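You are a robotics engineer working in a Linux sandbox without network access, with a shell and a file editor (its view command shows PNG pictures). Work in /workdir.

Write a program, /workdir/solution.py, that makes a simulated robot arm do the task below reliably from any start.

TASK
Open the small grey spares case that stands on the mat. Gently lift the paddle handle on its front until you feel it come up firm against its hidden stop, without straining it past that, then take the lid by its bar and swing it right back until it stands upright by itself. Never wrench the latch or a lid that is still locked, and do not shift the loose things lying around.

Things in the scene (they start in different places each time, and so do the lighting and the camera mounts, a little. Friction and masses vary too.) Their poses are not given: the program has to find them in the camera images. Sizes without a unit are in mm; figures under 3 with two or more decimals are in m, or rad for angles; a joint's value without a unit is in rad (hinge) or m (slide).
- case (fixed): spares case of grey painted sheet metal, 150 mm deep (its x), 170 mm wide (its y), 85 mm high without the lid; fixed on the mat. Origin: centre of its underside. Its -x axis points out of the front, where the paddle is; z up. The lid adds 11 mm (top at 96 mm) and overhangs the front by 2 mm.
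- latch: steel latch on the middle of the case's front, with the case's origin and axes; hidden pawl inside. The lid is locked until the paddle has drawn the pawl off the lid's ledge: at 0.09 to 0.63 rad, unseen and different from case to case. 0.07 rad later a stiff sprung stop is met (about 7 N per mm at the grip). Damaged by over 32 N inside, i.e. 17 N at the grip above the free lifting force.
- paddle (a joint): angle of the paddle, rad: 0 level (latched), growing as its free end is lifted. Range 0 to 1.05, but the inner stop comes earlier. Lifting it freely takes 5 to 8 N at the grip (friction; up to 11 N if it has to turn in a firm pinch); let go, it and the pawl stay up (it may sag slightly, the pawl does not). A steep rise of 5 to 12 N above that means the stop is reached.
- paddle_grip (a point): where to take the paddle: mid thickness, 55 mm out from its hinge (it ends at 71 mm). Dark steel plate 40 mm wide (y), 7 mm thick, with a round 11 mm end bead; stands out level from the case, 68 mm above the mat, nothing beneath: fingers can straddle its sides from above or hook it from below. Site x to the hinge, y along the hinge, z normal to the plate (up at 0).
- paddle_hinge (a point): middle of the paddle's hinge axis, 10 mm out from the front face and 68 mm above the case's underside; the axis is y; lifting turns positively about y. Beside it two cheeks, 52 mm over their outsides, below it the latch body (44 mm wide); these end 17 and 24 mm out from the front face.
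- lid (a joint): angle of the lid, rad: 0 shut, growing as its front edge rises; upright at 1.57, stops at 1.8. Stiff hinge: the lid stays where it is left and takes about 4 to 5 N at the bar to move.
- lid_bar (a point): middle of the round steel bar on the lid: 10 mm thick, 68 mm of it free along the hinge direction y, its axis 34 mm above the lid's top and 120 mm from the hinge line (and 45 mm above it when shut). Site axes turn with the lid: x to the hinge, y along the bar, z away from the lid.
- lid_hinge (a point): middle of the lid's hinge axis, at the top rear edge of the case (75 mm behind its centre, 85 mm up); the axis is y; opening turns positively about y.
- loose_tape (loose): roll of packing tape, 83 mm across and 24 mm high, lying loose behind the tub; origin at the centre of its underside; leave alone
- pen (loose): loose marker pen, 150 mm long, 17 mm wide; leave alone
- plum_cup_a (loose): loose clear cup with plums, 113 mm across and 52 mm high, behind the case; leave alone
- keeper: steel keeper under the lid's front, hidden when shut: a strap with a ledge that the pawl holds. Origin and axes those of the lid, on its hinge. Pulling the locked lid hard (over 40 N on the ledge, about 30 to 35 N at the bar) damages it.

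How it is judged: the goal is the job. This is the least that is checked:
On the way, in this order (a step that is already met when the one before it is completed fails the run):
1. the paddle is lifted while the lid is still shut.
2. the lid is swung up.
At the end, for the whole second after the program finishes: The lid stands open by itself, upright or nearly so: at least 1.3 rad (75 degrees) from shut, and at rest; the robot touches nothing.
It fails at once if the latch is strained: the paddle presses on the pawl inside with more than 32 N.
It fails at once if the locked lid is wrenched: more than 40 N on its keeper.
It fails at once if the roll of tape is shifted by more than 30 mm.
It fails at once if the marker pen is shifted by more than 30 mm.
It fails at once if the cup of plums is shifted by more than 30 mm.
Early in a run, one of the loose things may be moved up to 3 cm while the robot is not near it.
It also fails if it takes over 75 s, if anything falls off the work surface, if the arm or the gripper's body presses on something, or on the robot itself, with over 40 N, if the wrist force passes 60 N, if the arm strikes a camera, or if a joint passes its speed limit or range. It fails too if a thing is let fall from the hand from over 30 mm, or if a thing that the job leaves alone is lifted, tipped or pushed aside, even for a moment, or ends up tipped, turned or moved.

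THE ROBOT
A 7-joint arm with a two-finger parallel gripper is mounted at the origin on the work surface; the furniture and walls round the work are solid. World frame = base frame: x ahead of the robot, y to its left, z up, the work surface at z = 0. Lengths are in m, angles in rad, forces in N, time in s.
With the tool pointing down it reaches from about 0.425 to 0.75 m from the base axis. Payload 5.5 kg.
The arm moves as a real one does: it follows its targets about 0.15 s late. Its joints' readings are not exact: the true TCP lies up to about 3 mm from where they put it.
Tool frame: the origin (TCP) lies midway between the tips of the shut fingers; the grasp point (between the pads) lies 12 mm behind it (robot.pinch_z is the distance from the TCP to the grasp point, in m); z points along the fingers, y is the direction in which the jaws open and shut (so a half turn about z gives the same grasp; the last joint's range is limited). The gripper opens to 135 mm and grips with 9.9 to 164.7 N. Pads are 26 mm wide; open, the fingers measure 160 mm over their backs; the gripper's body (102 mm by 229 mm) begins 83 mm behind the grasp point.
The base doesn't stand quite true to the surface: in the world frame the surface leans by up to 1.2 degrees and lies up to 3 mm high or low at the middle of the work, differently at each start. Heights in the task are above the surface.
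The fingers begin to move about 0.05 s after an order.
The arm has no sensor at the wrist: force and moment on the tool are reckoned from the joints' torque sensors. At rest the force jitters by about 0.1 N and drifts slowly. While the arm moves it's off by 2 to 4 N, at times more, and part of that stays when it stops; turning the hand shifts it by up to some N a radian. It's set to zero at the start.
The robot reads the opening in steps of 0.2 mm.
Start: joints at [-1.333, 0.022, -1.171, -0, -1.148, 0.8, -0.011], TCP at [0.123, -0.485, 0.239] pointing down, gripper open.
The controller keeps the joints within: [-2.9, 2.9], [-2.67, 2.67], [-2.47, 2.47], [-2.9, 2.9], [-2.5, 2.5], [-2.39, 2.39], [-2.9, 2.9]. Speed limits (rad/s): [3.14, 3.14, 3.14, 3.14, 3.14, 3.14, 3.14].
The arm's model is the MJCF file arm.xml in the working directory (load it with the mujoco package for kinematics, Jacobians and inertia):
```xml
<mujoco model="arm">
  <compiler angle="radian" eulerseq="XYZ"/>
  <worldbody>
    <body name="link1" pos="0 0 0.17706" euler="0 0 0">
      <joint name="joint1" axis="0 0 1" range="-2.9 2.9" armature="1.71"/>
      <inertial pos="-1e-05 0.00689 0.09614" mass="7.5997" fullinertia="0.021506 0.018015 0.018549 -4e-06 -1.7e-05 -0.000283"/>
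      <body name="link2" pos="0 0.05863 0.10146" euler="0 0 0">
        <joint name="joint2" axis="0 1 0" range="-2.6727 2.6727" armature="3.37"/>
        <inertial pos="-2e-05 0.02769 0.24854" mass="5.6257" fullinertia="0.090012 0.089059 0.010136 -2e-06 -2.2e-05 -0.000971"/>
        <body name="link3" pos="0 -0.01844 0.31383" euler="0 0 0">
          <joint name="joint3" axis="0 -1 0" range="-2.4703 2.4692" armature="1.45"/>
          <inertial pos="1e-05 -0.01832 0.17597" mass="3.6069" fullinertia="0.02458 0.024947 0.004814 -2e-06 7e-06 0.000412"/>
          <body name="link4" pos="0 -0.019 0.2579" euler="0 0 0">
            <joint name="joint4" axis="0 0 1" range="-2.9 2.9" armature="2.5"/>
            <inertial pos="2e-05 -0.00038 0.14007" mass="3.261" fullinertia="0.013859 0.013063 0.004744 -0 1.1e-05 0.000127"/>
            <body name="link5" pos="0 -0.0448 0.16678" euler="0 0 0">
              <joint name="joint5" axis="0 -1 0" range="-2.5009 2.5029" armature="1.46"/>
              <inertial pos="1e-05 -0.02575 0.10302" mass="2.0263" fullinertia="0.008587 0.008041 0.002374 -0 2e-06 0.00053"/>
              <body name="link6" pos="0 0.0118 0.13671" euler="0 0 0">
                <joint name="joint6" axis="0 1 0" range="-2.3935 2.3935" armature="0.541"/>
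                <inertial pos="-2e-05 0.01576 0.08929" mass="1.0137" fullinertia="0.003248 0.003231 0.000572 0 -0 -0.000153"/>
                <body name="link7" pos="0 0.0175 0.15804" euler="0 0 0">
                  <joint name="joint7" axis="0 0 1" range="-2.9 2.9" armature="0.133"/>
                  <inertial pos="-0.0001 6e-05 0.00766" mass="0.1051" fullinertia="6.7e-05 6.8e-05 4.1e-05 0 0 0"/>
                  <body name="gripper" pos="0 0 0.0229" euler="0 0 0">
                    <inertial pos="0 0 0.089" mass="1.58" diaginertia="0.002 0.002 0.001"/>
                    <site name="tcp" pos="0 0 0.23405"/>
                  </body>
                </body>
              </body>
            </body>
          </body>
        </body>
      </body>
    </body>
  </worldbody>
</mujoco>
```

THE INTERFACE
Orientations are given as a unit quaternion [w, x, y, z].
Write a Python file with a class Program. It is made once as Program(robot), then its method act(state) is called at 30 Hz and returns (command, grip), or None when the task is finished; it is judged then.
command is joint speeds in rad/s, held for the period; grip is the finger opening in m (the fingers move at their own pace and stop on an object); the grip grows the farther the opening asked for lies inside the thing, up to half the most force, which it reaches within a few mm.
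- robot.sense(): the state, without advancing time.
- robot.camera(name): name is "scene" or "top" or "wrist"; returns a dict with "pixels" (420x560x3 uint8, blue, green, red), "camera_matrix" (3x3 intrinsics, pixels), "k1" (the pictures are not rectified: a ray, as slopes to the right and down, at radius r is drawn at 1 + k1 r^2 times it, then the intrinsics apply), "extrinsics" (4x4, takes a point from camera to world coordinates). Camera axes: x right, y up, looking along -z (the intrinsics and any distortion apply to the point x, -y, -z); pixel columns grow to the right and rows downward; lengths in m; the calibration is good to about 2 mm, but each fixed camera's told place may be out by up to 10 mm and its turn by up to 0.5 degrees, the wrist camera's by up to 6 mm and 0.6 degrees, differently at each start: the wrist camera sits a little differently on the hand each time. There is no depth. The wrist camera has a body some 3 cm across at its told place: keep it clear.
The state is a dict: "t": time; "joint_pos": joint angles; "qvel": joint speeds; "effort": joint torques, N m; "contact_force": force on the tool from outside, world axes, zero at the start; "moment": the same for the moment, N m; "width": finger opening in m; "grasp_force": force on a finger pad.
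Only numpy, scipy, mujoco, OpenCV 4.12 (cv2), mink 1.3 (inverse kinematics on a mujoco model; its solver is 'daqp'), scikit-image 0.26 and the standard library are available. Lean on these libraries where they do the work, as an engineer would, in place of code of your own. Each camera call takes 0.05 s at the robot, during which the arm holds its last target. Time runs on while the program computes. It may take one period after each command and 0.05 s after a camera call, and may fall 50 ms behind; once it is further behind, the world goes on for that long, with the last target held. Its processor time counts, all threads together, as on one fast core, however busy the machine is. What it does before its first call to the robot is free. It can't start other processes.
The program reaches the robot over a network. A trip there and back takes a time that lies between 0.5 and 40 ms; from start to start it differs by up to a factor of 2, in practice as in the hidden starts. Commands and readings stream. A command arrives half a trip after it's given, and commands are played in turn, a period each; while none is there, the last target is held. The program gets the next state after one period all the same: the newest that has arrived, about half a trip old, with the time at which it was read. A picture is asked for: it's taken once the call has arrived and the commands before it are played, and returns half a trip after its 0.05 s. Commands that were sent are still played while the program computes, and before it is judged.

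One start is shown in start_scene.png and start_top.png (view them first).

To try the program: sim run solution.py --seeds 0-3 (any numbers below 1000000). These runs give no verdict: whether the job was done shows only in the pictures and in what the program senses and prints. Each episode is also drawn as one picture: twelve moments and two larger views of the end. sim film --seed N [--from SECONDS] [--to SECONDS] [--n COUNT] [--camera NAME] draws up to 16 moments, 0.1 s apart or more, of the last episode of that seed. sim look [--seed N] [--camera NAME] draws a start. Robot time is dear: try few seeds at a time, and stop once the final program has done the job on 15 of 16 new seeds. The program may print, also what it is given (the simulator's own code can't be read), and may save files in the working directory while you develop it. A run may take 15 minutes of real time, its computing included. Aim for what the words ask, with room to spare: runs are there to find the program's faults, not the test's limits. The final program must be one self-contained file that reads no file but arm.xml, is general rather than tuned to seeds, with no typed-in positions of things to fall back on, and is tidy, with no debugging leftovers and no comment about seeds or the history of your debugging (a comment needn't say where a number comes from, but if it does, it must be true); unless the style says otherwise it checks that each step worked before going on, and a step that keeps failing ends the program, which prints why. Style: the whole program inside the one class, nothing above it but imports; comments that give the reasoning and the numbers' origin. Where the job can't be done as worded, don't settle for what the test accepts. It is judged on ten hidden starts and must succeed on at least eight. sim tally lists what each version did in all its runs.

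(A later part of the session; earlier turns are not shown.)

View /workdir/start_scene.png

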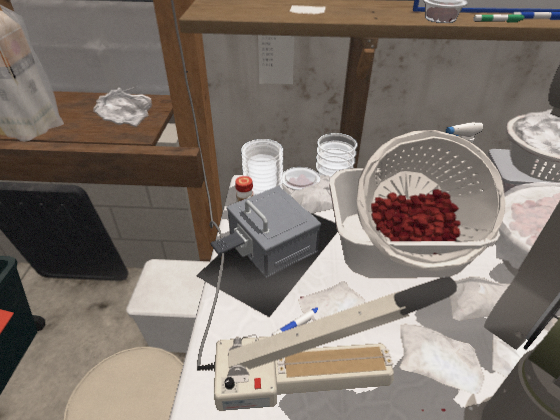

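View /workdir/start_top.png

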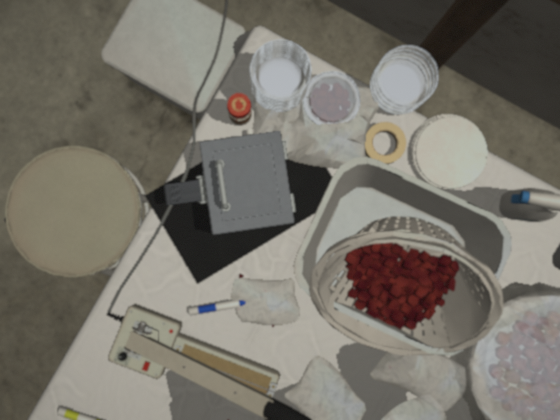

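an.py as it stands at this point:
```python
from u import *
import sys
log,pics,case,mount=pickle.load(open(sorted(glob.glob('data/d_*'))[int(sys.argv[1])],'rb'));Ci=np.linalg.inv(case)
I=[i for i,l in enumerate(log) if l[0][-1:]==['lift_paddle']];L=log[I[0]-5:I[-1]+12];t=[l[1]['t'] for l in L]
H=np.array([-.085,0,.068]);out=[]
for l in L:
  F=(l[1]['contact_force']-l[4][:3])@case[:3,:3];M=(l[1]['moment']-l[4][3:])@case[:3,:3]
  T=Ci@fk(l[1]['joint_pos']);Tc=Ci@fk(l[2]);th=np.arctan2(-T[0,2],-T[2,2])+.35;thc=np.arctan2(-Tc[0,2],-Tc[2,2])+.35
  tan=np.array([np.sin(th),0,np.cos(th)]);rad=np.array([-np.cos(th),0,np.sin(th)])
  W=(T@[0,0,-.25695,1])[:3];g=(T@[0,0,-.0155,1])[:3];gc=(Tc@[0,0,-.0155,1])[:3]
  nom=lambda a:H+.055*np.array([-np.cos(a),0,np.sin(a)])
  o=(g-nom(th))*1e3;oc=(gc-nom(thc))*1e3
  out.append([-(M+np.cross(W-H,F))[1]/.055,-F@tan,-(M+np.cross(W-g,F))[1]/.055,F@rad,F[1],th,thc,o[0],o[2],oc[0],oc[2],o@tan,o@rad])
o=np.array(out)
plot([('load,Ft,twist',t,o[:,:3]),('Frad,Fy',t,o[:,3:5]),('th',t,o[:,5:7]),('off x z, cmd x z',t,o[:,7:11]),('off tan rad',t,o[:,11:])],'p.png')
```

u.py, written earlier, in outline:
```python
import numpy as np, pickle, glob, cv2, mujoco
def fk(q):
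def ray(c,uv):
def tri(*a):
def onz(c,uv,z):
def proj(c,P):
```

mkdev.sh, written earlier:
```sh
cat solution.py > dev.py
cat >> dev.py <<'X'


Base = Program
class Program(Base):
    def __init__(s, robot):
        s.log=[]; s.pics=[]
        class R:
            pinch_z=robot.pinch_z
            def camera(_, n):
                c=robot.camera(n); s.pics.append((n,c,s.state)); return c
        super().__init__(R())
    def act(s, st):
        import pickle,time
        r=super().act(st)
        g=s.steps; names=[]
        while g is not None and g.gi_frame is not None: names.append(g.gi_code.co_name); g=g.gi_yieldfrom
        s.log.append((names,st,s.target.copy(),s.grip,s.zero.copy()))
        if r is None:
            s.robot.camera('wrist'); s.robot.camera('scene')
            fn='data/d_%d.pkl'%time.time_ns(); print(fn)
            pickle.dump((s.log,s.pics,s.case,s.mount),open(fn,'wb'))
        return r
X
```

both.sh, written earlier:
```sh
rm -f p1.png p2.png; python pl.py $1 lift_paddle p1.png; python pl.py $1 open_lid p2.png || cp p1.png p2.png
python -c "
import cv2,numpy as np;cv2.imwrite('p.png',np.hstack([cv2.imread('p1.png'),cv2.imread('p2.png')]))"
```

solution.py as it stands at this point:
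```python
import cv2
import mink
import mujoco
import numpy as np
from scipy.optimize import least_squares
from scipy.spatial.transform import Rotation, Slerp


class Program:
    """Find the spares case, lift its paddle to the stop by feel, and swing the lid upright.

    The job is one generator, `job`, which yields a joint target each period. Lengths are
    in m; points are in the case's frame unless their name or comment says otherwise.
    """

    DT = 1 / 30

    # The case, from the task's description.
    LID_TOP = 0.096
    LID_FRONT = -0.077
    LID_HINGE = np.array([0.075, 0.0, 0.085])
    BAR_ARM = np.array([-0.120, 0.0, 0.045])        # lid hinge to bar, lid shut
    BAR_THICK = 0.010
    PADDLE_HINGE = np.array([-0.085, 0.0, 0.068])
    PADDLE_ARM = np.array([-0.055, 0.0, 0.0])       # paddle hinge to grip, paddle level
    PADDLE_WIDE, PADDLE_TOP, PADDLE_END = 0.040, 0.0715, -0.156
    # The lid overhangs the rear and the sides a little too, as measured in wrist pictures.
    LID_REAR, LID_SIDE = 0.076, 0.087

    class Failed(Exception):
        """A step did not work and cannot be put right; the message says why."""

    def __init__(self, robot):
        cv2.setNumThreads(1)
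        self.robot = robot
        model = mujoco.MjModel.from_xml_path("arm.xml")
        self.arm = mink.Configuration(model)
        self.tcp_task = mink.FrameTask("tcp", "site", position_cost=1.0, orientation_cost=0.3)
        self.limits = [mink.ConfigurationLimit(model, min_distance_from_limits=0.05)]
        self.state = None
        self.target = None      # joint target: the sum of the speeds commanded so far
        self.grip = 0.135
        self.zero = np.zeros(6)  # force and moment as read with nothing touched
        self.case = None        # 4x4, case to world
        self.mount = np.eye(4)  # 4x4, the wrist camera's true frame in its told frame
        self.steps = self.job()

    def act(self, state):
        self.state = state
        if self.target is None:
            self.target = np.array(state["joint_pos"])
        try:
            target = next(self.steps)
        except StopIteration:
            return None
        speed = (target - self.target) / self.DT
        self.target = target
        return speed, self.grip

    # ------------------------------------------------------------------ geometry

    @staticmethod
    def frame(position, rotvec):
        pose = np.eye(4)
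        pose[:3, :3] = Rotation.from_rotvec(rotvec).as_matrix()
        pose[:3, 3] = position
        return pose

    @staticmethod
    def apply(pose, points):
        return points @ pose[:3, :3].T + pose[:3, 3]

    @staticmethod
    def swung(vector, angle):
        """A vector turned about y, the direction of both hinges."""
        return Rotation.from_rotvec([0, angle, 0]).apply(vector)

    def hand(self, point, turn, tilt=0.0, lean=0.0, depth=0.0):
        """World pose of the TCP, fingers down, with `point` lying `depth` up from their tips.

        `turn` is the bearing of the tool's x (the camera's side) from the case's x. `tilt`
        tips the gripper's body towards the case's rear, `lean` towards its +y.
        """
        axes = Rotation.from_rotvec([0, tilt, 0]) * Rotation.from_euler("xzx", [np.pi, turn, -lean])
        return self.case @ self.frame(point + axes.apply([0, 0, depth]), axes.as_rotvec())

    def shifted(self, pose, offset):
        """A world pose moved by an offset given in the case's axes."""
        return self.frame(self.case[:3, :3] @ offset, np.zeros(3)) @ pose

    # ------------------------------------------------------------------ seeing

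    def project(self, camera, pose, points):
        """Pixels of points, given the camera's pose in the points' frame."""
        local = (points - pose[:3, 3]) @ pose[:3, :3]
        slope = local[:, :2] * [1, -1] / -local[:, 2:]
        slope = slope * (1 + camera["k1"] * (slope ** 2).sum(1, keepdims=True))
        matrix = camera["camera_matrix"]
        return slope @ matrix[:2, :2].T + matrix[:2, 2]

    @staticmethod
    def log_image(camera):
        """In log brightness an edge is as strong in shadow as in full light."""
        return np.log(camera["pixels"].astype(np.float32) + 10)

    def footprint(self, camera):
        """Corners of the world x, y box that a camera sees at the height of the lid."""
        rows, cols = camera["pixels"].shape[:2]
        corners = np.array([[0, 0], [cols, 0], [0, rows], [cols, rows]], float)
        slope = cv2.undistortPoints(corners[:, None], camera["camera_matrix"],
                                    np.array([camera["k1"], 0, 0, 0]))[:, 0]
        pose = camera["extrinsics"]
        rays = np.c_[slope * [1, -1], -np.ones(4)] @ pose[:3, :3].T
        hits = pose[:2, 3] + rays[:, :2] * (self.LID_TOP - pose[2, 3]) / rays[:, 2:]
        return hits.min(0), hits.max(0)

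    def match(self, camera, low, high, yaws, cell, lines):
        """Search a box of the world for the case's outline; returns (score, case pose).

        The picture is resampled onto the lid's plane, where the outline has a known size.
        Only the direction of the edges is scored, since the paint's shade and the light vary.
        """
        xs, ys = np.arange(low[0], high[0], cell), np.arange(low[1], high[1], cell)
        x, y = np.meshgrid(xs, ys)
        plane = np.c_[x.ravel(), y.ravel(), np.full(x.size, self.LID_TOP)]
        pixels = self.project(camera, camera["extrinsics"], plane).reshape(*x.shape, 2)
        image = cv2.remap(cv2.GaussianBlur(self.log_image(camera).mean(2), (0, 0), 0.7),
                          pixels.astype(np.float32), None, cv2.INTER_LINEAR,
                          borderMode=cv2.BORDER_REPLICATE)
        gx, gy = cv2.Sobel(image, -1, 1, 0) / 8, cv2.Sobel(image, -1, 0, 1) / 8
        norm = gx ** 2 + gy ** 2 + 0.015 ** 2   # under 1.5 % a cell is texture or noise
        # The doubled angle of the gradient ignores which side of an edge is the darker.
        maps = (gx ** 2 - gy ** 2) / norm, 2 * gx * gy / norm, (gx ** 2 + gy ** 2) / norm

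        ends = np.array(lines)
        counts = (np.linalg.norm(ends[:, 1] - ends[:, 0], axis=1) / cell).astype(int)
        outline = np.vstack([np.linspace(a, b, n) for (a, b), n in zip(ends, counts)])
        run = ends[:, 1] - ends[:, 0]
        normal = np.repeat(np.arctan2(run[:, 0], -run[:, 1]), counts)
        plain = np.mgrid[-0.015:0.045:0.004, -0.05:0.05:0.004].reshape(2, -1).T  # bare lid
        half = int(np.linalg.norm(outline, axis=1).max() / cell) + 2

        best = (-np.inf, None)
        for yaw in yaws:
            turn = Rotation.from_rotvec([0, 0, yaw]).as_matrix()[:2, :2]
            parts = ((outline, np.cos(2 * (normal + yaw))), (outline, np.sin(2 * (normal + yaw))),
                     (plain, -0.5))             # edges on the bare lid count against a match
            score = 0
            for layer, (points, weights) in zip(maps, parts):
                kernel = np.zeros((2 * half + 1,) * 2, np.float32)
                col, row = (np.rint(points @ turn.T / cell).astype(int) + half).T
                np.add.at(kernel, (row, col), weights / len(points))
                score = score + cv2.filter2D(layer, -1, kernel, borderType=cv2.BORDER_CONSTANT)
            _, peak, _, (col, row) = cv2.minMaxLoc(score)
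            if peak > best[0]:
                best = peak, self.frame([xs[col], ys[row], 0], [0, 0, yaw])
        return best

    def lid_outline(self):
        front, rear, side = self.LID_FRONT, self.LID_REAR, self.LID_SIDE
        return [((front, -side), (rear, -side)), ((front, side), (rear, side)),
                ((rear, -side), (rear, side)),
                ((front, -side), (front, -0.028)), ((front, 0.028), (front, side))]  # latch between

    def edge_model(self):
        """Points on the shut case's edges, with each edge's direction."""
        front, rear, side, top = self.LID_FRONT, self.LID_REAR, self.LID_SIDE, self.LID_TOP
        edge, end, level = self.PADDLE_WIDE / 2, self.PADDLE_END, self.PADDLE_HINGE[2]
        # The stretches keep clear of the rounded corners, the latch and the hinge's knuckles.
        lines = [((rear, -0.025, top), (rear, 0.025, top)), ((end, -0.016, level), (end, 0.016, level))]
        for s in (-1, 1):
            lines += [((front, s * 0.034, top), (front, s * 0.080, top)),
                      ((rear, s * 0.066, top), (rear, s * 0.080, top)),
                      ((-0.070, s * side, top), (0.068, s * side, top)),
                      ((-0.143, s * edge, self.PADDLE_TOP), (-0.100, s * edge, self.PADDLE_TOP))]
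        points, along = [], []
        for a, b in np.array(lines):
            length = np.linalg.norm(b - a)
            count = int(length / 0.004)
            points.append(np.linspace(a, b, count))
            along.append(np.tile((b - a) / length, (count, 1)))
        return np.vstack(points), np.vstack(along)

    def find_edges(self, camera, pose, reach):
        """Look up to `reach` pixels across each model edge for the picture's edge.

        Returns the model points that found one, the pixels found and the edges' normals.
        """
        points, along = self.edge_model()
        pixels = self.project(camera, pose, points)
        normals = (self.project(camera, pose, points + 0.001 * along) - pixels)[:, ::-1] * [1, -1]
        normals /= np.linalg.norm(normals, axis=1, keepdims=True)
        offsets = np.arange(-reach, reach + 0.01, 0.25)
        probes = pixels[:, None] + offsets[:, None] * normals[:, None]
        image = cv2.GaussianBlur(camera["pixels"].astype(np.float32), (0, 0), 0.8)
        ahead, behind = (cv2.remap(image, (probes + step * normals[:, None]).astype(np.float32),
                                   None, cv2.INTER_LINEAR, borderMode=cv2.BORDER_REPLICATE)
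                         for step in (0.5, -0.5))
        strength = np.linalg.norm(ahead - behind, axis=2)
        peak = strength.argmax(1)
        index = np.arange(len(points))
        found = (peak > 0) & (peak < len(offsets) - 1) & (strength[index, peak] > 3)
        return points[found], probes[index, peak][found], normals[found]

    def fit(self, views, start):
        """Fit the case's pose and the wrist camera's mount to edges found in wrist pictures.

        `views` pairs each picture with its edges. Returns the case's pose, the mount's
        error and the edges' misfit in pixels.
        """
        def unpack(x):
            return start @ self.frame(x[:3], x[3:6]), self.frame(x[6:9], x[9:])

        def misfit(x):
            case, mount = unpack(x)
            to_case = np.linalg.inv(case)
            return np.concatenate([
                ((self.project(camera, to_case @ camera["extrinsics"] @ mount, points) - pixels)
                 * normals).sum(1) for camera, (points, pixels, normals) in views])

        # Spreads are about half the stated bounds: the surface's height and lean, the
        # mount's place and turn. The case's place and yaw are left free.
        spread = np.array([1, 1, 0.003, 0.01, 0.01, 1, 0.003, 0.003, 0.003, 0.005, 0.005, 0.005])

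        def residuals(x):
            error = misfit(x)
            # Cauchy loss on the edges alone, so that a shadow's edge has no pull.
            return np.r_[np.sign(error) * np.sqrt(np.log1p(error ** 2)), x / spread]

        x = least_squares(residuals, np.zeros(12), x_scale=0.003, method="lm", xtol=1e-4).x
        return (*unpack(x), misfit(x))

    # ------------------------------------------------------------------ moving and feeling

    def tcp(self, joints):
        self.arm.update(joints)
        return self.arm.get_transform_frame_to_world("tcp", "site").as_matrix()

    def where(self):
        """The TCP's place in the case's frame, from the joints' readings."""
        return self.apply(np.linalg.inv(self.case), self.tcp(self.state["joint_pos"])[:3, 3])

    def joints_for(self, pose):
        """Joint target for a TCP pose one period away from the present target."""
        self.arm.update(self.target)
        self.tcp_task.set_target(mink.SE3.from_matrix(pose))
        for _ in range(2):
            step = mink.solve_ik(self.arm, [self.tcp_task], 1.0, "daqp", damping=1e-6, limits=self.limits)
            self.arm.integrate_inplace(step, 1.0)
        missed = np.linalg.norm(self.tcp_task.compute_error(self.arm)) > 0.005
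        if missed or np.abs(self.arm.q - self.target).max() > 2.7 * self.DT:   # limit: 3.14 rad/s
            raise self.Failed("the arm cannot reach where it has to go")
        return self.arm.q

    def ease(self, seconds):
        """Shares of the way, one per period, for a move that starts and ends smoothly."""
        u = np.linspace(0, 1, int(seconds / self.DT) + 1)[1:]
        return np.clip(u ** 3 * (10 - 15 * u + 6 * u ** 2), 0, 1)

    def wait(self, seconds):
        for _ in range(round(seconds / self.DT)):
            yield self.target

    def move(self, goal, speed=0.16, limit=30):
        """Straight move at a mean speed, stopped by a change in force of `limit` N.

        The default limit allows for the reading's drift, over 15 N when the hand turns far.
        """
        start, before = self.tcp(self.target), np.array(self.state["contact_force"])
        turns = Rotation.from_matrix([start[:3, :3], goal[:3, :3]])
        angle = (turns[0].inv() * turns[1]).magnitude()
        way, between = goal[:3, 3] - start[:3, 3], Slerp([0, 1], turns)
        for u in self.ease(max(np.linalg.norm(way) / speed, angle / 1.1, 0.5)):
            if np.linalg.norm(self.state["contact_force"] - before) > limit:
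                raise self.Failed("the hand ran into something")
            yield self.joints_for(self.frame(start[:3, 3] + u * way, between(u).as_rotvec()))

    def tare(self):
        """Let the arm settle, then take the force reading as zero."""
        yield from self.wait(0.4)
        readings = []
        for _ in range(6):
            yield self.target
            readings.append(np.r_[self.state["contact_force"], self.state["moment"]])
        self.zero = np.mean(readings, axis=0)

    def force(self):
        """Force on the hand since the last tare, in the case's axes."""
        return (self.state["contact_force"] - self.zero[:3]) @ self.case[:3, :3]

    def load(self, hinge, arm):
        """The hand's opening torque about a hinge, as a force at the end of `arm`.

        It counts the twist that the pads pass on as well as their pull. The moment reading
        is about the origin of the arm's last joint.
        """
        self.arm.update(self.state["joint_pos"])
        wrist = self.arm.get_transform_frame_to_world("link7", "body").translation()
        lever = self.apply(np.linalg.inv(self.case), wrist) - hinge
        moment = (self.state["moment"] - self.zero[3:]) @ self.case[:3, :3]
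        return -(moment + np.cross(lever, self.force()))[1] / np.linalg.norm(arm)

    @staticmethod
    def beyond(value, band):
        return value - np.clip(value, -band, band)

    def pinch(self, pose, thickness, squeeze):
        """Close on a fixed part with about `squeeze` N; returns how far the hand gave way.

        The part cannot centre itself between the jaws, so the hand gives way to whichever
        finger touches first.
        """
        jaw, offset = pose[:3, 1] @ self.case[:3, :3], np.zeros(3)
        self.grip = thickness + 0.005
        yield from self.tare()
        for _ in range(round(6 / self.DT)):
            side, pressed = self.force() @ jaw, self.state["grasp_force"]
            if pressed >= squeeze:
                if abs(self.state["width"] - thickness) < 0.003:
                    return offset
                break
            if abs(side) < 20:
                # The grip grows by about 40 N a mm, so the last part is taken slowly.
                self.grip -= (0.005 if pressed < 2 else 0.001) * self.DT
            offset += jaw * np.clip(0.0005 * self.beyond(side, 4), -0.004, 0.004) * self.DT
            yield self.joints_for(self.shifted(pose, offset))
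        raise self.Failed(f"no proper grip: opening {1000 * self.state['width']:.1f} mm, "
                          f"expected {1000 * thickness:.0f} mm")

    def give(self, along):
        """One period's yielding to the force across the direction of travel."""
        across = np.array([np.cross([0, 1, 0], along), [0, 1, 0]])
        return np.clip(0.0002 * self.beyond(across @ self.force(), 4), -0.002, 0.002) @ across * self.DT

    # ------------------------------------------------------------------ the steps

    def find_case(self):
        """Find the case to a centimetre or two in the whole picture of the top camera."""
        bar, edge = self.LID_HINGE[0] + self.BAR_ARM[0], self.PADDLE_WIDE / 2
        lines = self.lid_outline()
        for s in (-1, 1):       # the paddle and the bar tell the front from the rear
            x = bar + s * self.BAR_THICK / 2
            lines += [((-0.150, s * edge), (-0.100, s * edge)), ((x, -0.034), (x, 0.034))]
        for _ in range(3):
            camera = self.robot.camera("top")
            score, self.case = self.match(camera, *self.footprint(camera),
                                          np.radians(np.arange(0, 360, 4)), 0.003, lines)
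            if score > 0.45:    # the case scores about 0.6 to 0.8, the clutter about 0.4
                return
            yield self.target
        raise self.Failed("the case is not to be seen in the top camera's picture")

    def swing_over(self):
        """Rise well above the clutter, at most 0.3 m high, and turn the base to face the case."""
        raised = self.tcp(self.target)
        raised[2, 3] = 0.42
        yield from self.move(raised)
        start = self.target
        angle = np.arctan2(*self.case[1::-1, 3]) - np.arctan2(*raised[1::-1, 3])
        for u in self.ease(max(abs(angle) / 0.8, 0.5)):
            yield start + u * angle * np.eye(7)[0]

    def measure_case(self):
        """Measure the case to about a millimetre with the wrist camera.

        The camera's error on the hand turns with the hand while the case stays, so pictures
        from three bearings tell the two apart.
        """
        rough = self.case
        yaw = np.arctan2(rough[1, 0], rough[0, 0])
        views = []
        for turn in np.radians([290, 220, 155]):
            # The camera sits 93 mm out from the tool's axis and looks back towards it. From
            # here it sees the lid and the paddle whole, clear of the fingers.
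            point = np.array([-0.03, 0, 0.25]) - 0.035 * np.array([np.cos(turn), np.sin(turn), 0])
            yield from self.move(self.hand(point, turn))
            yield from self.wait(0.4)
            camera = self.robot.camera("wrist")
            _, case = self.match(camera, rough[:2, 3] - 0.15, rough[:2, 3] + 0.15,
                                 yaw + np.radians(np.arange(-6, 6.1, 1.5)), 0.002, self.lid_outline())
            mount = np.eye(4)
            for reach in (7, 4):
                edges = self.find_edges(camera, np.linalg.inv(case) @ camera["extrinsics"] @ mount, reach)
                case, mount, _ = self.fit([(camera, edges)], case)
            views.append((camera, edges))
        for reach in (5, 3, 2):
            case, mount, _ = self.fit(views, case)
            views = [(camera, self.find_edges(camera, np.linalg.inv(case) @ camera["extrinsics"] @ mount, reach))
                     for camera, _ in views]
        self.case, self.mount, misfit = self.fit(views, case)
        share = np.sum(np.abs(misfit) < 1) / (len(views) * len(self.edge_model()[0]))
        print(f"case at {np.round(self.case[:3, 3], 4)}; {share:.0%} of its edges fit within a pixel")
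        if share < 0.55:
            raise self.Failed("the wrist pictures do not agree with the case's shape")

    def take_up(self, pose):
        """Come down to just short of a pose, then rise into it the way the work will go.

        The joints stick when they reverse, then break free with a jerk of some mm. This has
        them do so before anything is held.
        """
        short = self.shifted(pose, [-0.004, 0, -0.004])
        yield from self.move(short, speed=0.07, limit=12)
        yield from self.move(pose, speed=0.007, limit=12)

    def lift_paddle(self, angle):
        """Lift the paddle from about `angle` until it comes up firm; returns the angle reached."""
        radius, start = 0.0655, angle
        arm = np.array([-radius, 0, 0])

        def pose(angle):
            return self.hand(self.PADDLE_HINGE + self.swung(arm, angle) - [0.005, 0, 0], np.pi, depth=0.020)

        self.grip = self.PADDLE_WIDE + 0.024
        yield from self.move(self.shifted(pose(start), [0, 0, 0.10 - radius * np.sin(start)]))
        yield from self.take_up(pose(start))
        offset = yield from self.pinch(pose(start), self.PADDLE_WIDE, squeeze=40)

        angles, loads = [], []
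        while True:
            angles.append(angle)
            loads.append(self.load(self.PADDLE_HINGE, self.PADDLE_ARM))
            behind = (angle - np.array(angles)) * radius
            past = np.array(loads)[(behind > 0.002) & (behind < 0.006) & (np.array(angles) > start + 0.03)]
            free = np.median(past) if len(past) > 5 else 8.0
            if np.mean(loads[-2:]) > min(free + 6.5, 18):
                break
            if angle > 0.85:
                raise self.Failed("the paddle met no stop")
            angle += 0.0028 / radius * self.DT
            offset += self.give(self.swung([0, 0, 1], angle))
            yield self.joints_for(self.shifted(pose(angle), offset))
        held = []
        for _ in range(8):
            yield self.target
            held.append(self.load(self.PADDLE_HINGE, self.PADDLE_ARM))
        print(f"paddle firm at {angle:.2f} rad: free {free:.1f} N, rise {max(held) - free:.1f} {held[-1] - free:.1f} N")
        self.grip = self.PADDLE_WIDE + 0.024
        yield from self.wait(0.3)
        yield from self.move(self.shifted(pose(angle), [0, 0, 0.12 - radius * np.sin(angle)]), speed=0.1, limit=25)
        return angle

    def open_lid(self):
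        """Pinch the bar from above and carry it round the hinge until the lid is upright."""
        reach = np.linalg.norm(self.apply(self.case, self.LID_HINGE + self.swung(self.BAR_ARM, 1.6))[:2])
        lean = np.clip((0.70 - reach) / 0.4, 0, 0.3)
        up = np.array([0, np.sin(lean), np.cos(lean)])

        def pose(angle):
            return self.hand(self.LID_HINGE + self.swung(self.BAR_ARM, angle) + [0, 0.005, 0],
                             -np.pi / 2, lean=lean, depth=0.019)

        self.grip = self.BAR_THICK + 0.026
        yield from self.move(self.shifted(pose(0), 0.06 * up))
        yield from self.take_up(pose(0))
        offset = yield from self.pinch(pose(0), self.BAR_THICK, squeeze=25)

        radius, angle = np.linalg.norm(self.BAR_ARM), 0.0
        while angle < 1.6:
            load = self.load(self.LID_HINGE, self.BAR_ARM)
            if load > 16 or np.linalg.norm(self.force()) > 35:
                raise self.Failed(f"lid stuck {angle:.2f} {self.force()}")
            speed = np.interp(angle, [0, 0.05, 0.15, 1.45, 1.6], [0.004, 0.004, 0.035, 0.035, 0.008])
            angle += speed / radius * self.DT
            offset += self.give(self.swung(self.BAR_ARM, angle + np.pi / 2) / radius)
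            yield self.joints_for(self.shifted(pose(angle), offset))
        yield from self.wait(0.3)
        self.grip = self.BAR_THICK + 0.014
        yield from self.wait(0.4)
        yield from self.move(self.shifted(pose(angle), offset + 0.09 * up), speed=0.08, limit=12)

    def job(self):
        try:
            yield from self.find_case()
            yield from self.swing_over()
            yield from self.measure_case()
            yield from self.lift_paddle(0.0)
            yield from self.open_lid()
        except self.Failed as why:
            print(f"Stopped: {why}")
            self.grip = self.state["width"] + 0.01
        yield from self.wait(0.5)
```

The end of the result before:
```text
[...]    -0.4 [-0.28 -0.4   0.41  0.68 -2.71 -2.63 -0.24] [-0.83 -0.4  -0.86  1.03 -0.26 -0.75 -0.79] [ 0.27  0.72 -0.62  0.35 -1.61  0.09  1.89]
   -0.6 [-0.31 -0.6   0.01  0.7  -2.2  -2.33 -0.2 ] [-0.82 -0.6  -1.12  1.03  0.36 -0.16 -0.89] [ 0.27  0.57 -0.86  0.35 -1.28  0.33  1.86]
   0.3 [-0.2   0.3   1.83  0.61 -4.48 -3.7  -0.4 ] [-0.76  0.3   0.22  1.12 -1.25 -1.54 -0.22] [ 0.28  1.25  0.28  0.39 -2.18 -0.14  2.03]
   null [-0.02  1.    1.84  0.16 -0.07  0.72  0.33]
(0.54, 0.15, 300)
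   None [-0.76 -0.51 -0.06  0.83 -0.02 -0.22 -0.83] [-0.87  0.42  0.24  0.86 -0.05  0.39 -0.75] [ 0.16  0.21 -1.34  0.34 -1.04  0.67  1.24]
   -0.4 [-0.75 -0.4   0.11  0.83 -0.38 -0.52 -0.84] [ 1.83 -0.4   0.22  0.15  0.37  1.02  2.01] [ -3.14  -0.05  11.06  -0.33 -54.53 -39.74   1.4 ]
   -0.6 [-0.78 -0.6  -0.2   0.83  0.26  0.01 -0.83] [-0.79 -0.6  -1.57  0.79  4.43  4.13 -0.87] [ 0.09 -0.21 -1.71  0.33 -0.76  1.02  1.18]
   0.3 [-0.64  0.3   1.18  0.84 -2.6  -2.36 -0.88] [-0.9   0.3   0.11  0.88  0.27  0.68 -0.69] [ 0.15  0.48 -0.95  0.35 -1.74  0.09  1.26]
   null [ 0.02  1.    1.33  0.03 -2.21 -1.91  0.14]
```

```bash
cd /workdir; python -c "
import mink,inspect;print(inspect.signature(mink.solve_ik),inspect.signature(mink.DofFreezingTask.__init__))"; python - <<'E'
s=open('solution.py').read()
a=s.index("    def take_up");b=s.index("    def job")
s=s[:a]+'''    def take_up(self, pose, angle, run):
        """Come down to `run` rad before `pose(angle)`, then go on along the arc, fingers open.

        The joints stick when they reverse, then break free with a jerk of some mm. This has
        them do so before anything is held.
        """
        yield from self.move(pose(angle - run), speed=0.07, limit=15)
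        for u in self.ease(0.9):
            yield self.joints_for(pose(angle - run * (1 - u)))

    def lift_paddle(self, angle):
        """Lift the paddle from about `angle` until it comes up firm; returns the angle reached."""
        def pose(angle):
            # The hand turns with the paddle, which creeps out of a pinch that it has to turn
            # in. Starting tilted away keeps the gripper's body clear of the bar at the top.
            return self.hand(self.PADDLE_HINGE + self.swung(self.PADDLE_ARM, angle), np.pi,
                             tilt=angle - 0.38, depth=self.robot.pinch_z + 0.005)

        def above(angle):
            return self.shifted(pose(angle), [0, 0, 0.10 - radius * np.sin(angle)])

        radius, start, run = np.linalg.norm(self.PADDLE_ARM), angle, 0.05
        self.grip = self.PADDLE_WIDE + 0.024
        # Tilting the hand shifts the readings by more than the stop does. A tare at each
        # end of the tilt gives the shift per radian.
        far = start + 0.6
        yield from self.move(above(far))
        yield from self.tare()
        far_zero = self.zero
        yield from self.move(above(start - run))
        yield from self.take_up(pose, start, run)
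        offset = yield from self.pinch(pose(start), self.PADDLE_WIDE, squeeze=68)
        near_zero, drift = self.zero, (far_zero - self.zero) / (far - start)

        angles, loads = [], []
        while True:
            self.zero = near_zero + drift * (angle - start)
            angles.append(angle)
            loads.append(self.load(self.PADDLE_HINGE, self.PADDLE_ARM))
            behind = (angle - np.array(angles)) * radius
            past = np.array(loads)[(behind > 0.0015) & (behind < 0.005) & (np.array(angles) > start + 0.025)]
            free = np.median(past) if len(past) > 5 else 8.0
            rise = np.mean(loads[-3:]) - free
            if rise > 7.5:
                break
            if angle > 0.85:
                raise self.Failed("the paddle met no stop")
            angle += np.interp(rise, [2, 5], [0.0024, 0.0007]) / radius * self.DT
            axes = self.swung(np.eye(3), angle)
            offset += self.give(axes, self.force() + 6 * axes[2])
            yield self.joints_for(self.shifted(pose(angle), offset), shoulder_one_way=True)
        held = []
        for _ in range(8):
            yield self.target
            held.append(self.load(self.PADDLE_HINGE, self.PADDLE_ARM))
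        print(f"paddle firm at {angle:.2f} rad: free {free:.1f} N, rise {max(held) - free:.1f} {held[-1] - free:.1f} N")
        self.grip = self.PADDLE_WIDE + 0.024
        yield from self.wait(0.3)
        yield from self.move(self.shifted(above(angle), [0, 0, 0.01]), speed=0.1, limit=25)
        return angle

    def open_lid(self):
        """Pinch the bar from above and carry it round the hinge until the lid is upright."""
        reach = np.linalg.norm(self.apply(self.case, self.LID_HINGE + self.swung(self.BAR_ARM, 1.6))[:2])
        lean = np.clip((0.70 - reach) / 0.4, 0, 0.3)
        up = np.array([0, np.sin(lean), np.cos(lean)])

        def pose(angle):
            return self.hand(self.LID_HINGE + self.swung(self.BAR_ARM, angle) + [0, 0.005, 0],
                             -np.pi / 2, lean=lean, depth=0.019)

        run = 0.035
        self.grip = self.BAR_THICK + 0.026
        yield from self.move(self.shifted(pose(-run), 0.06 * up))
        yield from self.take_up(pose, 0, run)
        offset = yield from self.pinch(pose(0), self.BAR_THICK, squeeze=40)

        radius, angle = np.linalg.norm(self.BAR_ARM), 0.0
        while angle < 1.6:
            load = self.load(self.LID_HINGE, self.BAR_ARM)
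            if load > 16 or np.linalg.norm(self.force()) > 35:
                raise self.Failed(f"lid stuck {angle:.2f} {self.force()}")
            speed = np.interp(angle, [0, 0.05, 0.15, 1.45, 1.6], [0.004, 0.004, 0.035, 0.035, 0.008])
            angle += speed / radius * self.DT
            offset += self.give(np.array([self.swung(self.BAR_ARM, angle) / radius, [0, 1, 0]]), self.force())
            yield self.joints_for(self.shifted(pose(angle), offset))
        yield from self.wait(0.3)
        self.grip = self.BAR_THICK + 0.014
        yield from self.wait(0.4)
        yield from self.move(self.shifted(pose(angle), offset + 0.09 * up), speed=0.08, limit=12)

'''+s[b:]
a=s.index("    def give");b=s.index("    # ------------------------------------------------------------------ the steps")
s=s[:a]+'''    def give(self, axes, force):
        """One period's yielding along some axes to an unwanted force.

        Up to 4 N may be the reading's error. The arm is about 10 N/mm stiff, so this gain
        eases a force in half a second, slowly enough for the arm's lag.
        """
        return np.clip(0.0002 * self.beyond(axes @ force, 4), -0.003, 0.003) @ axes * self.DT

'''+s[b:]
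a=s.index("    def joints_for");b=s.index("        missed =")
s=s[:a]+'''    def joints_for(self, pose, shoulder_one_way=False):
        """Joint target for a TCP pose one period away from the present target.

        With `shoulder_one_way`, joint 2 rests instead of turning forward and the spare
        joint makes up for it: on reversing it would stick and throw the hand out by some mm.
        """
        self.tcp_task.set_target(mink.SE3.from_matrix(pose))
        for held in (None, [self.shoulder_still]):
            self.arm.update(self.target)
            for _ in range(2):
                step = mink.solve_ik(self.arm, [self.tcp_task], 1.0, "daqp", damping=1e-6,
                                     limits=self.limits, constraints=held)
                self.arm.integrate_inplace(step, 1.0)
            if not shoulder_one_way or self.arm.q[1] <= self.target[1]:
                break
'''+s[b:]
s=s.replace("        self.state = None\n","        self.shoulder_still = mink.DofFreezingTask(model, [1])\n        self.state = None\n")
s=s.replace("(0.005 if pressed < 2 else 0.001)","(0.005 if pressed < 2 else 0.0015)")
open('solution.py','w').write(s)
E
sed -i 's/+\.35/+.38/g; s/-\.0155/-.0165/g' an.py
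sh mkdev.sh; sim run dev.py --seeds 0; python an.py -1; cp p.png pa.png; sh both.sh -1
```

View /workdir/p.png

View /workdir/pics/film_8_0.png

```text
(configuration: mink.configuration.Configuration, tasks: Sequence[mink.tasks.task.BaseTask], dt: float, solver: str, damping: float = 1e-12, safety_break: bool = False, limits: Optional[Sequence[mink.limits.limit.Limit]] = None, constraints: Optional[Sequence[mink.tasks.task.Task]] = None, **kwargs) -> numpy.ndarray (self, model: 'mujoco.MjModel', dof_indices: 'list[int]', gain: 'float' = 1.0)
seed 0: ran (39.86 s, 0.99 s of it while the program computed)
  peaks (forces smoothed over 0.04 s; joint_speed as a share of its limit): {'wrist_N': 15.33, 'joint_speed': 0.64}
  printed:
    case at [0.5775 0.1681 0.0063]; 93% of its edges fit within a pixel
    Stopped: the paddle met no stop
    data/d_1799226707134257350.pkl
seed 0 drawn, picture: /workdir/pics/film_8_0.png
1 run
Traceback (most recent call last):
  File "/workdir/pl.py", line 6, in <module>
    i0=[i for i,l in enumerate(L) if 'pinch' in l[0]][0];L=L[i0:];t=[l[1]['t'] for l in L]
       ~~~~~~~~~~~~~~~~~~~~~~~~~~~~~~~~~~~~~~~~~~~~~~^^^
IndexError: list index out of range
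```

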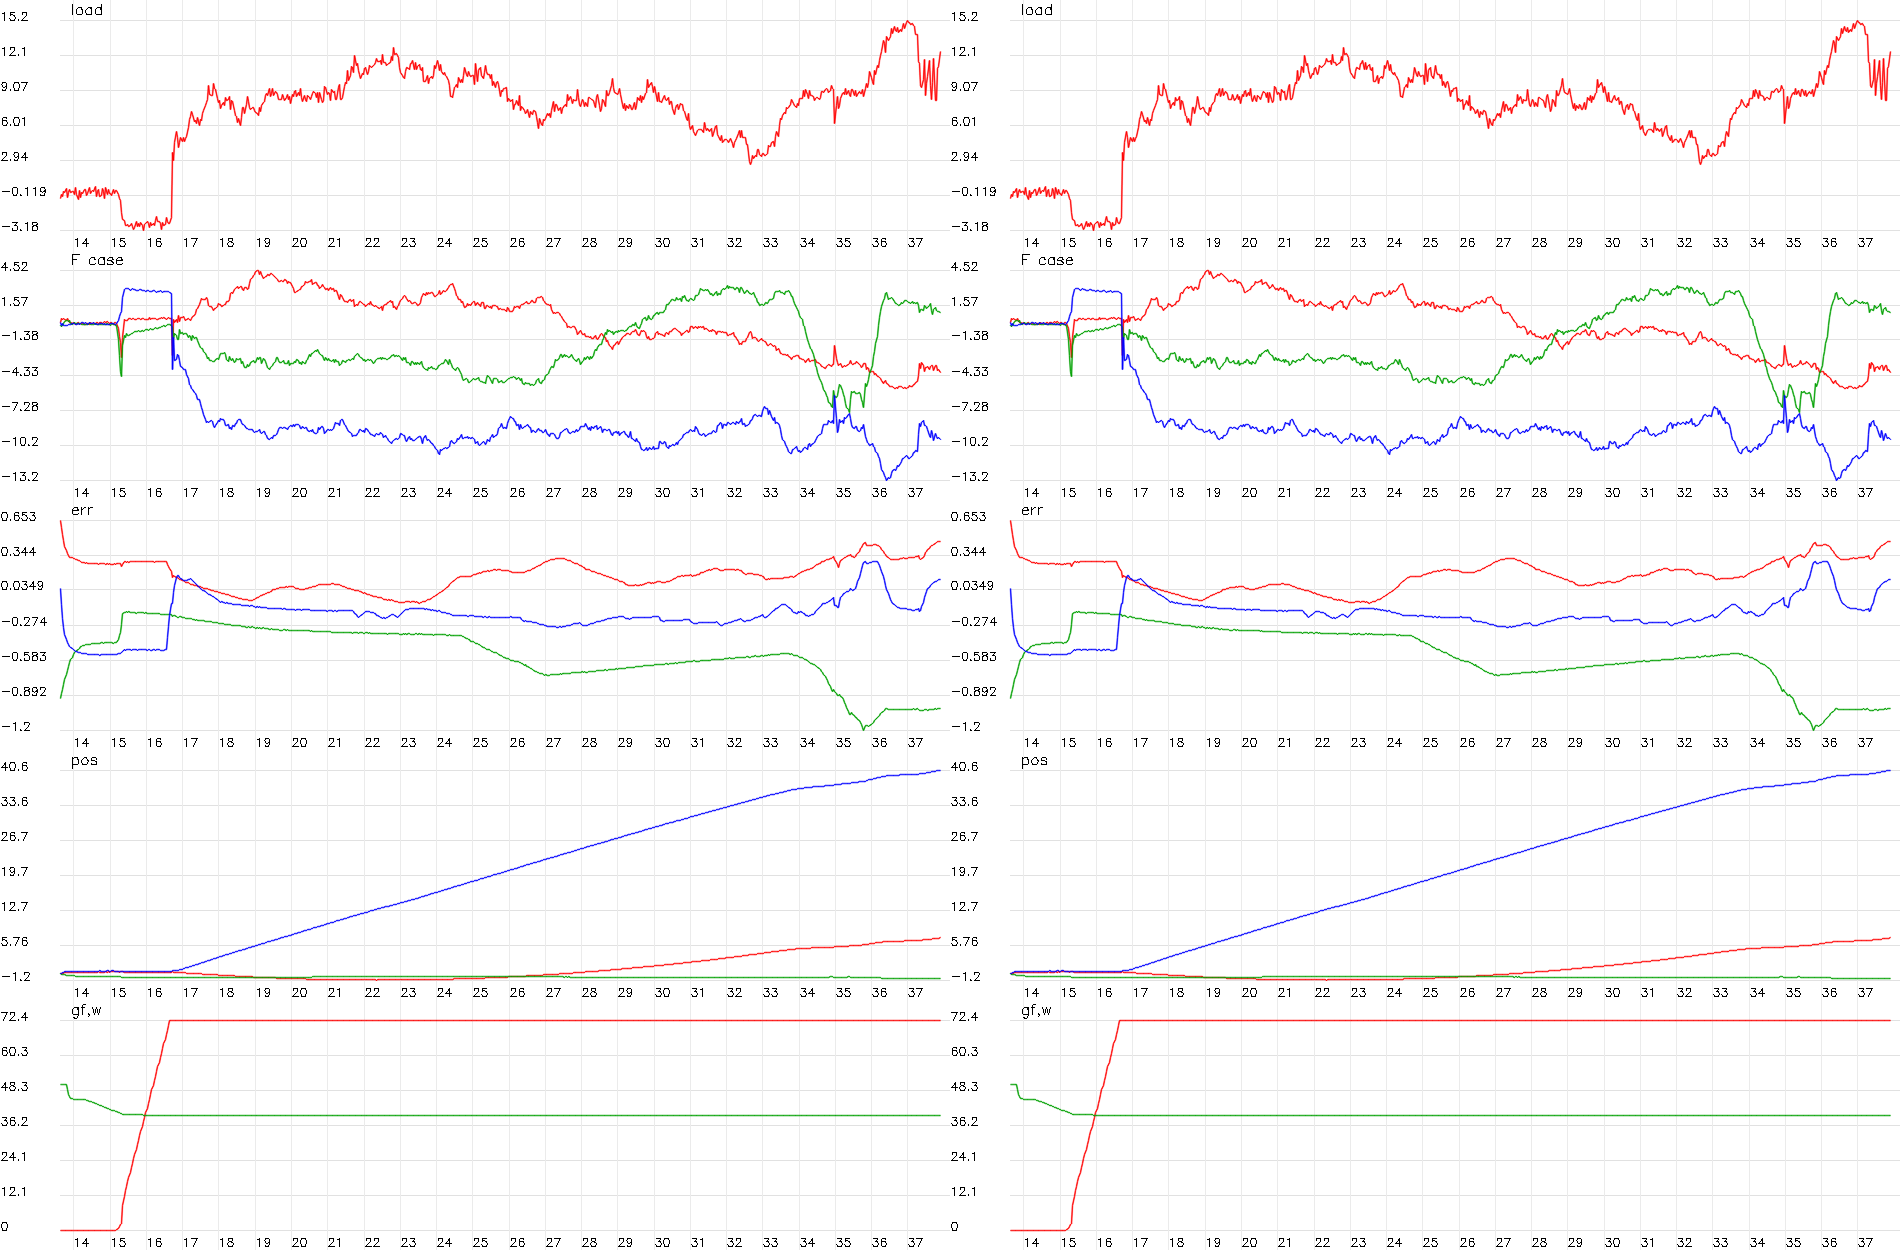

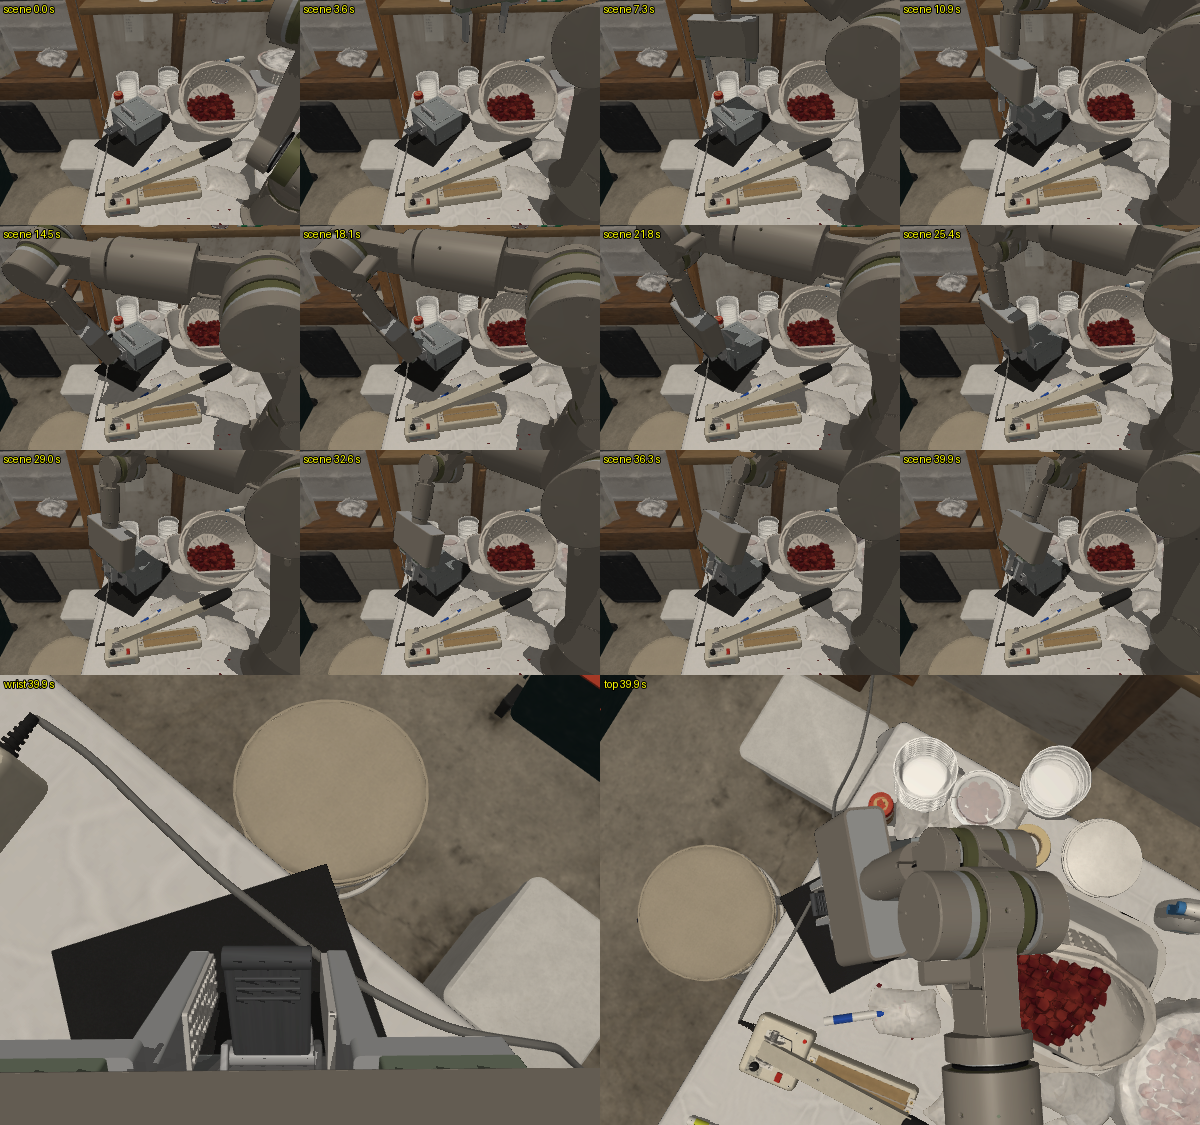

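View /workdir/pa.png

```bash
cd /workdir; python -c "
from u import *
log,pics,case,mount=pickle.load(open(sorted(glob.glob('data/d_*'))[-1],'rb'))
c=dict(pics[-2][1]);c['extrinsics']=np.linalg.inv(case)@c['extrinsics']@mount
w=cv2.resize(np.clip(c['pixels']*2.,0,255).astype(np.uint8),None,fx=6,fy=6,interpolation=cv2.INTER_CUBIC)
for a in np.arange(.6,.91,.1):
  n=np.array([np.sin(a),0,np.cos(a)]);r=np.array([-np.cos(a),0,np.sin(a)])
  P=proj(c,[np.array([-.085,s,.068])+.0655*r for s in (-.02,.02)]);print(a,P,P[1,0]-P[0,0])
  for p in P: cv2.circle(w,tuple(np.rint(p*6+2.5).astype(int)),3,(0,0,255),-1)
for p in proj(c,[[-.085,s,.068] for s in (-.026,-.02,0,.02,.026)]): cv2.circle(w,tuple(np.rint(p*6+2.5).astype(int)),4,(0,255,0),-1)
cv2.imwrite('m.png',w[1400:2300,1000:2100])"
```

View /workdir/m.png

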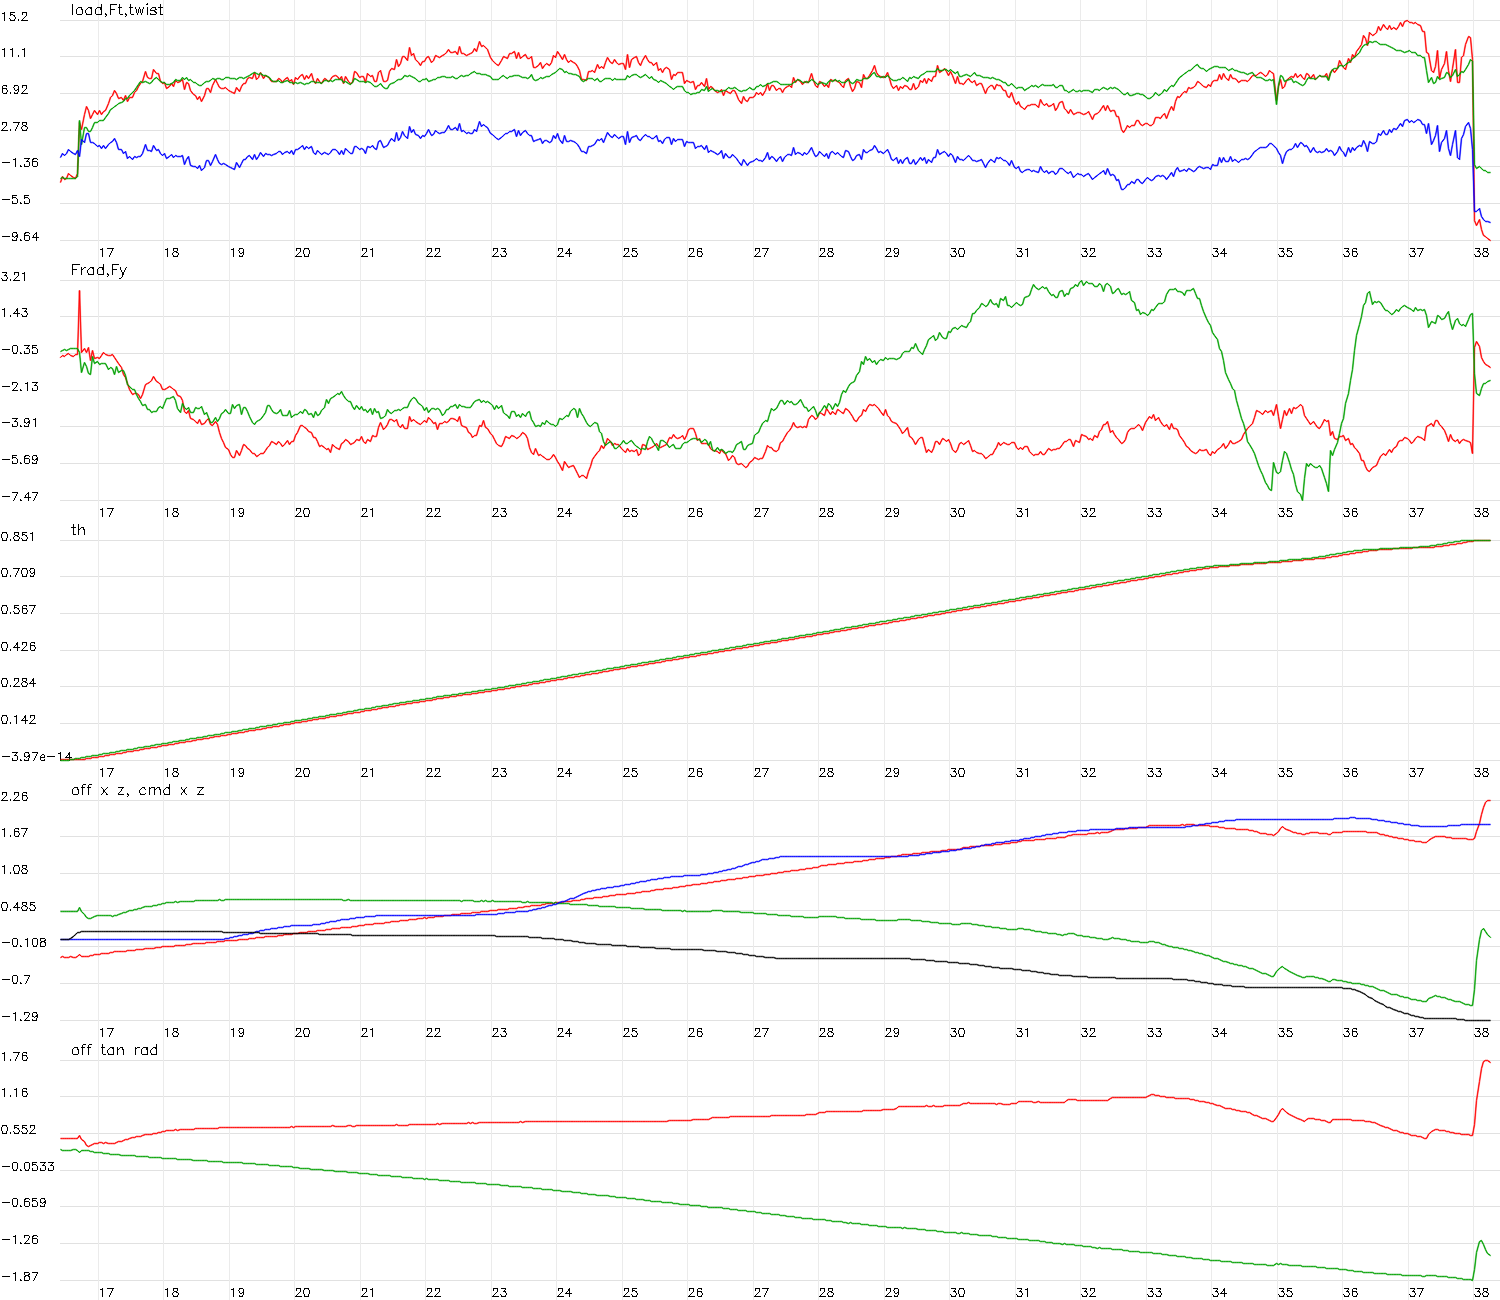

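```text
0.6 [[202.7511 251.5387]
 [283.9055 251.2962]] 81.15442799608485
0.7 [[200.7337 259.0291]
 [284.28   258.7646]] 83.54635586509431
0.7999999999999999 [[198.7185 268.0955]
 [284.6577 267.8048]] 85.9392204757633
0.8999999999999999 [[196.7375 278.7318]
 [285.033  278.4107]] 88.2954189807815
```

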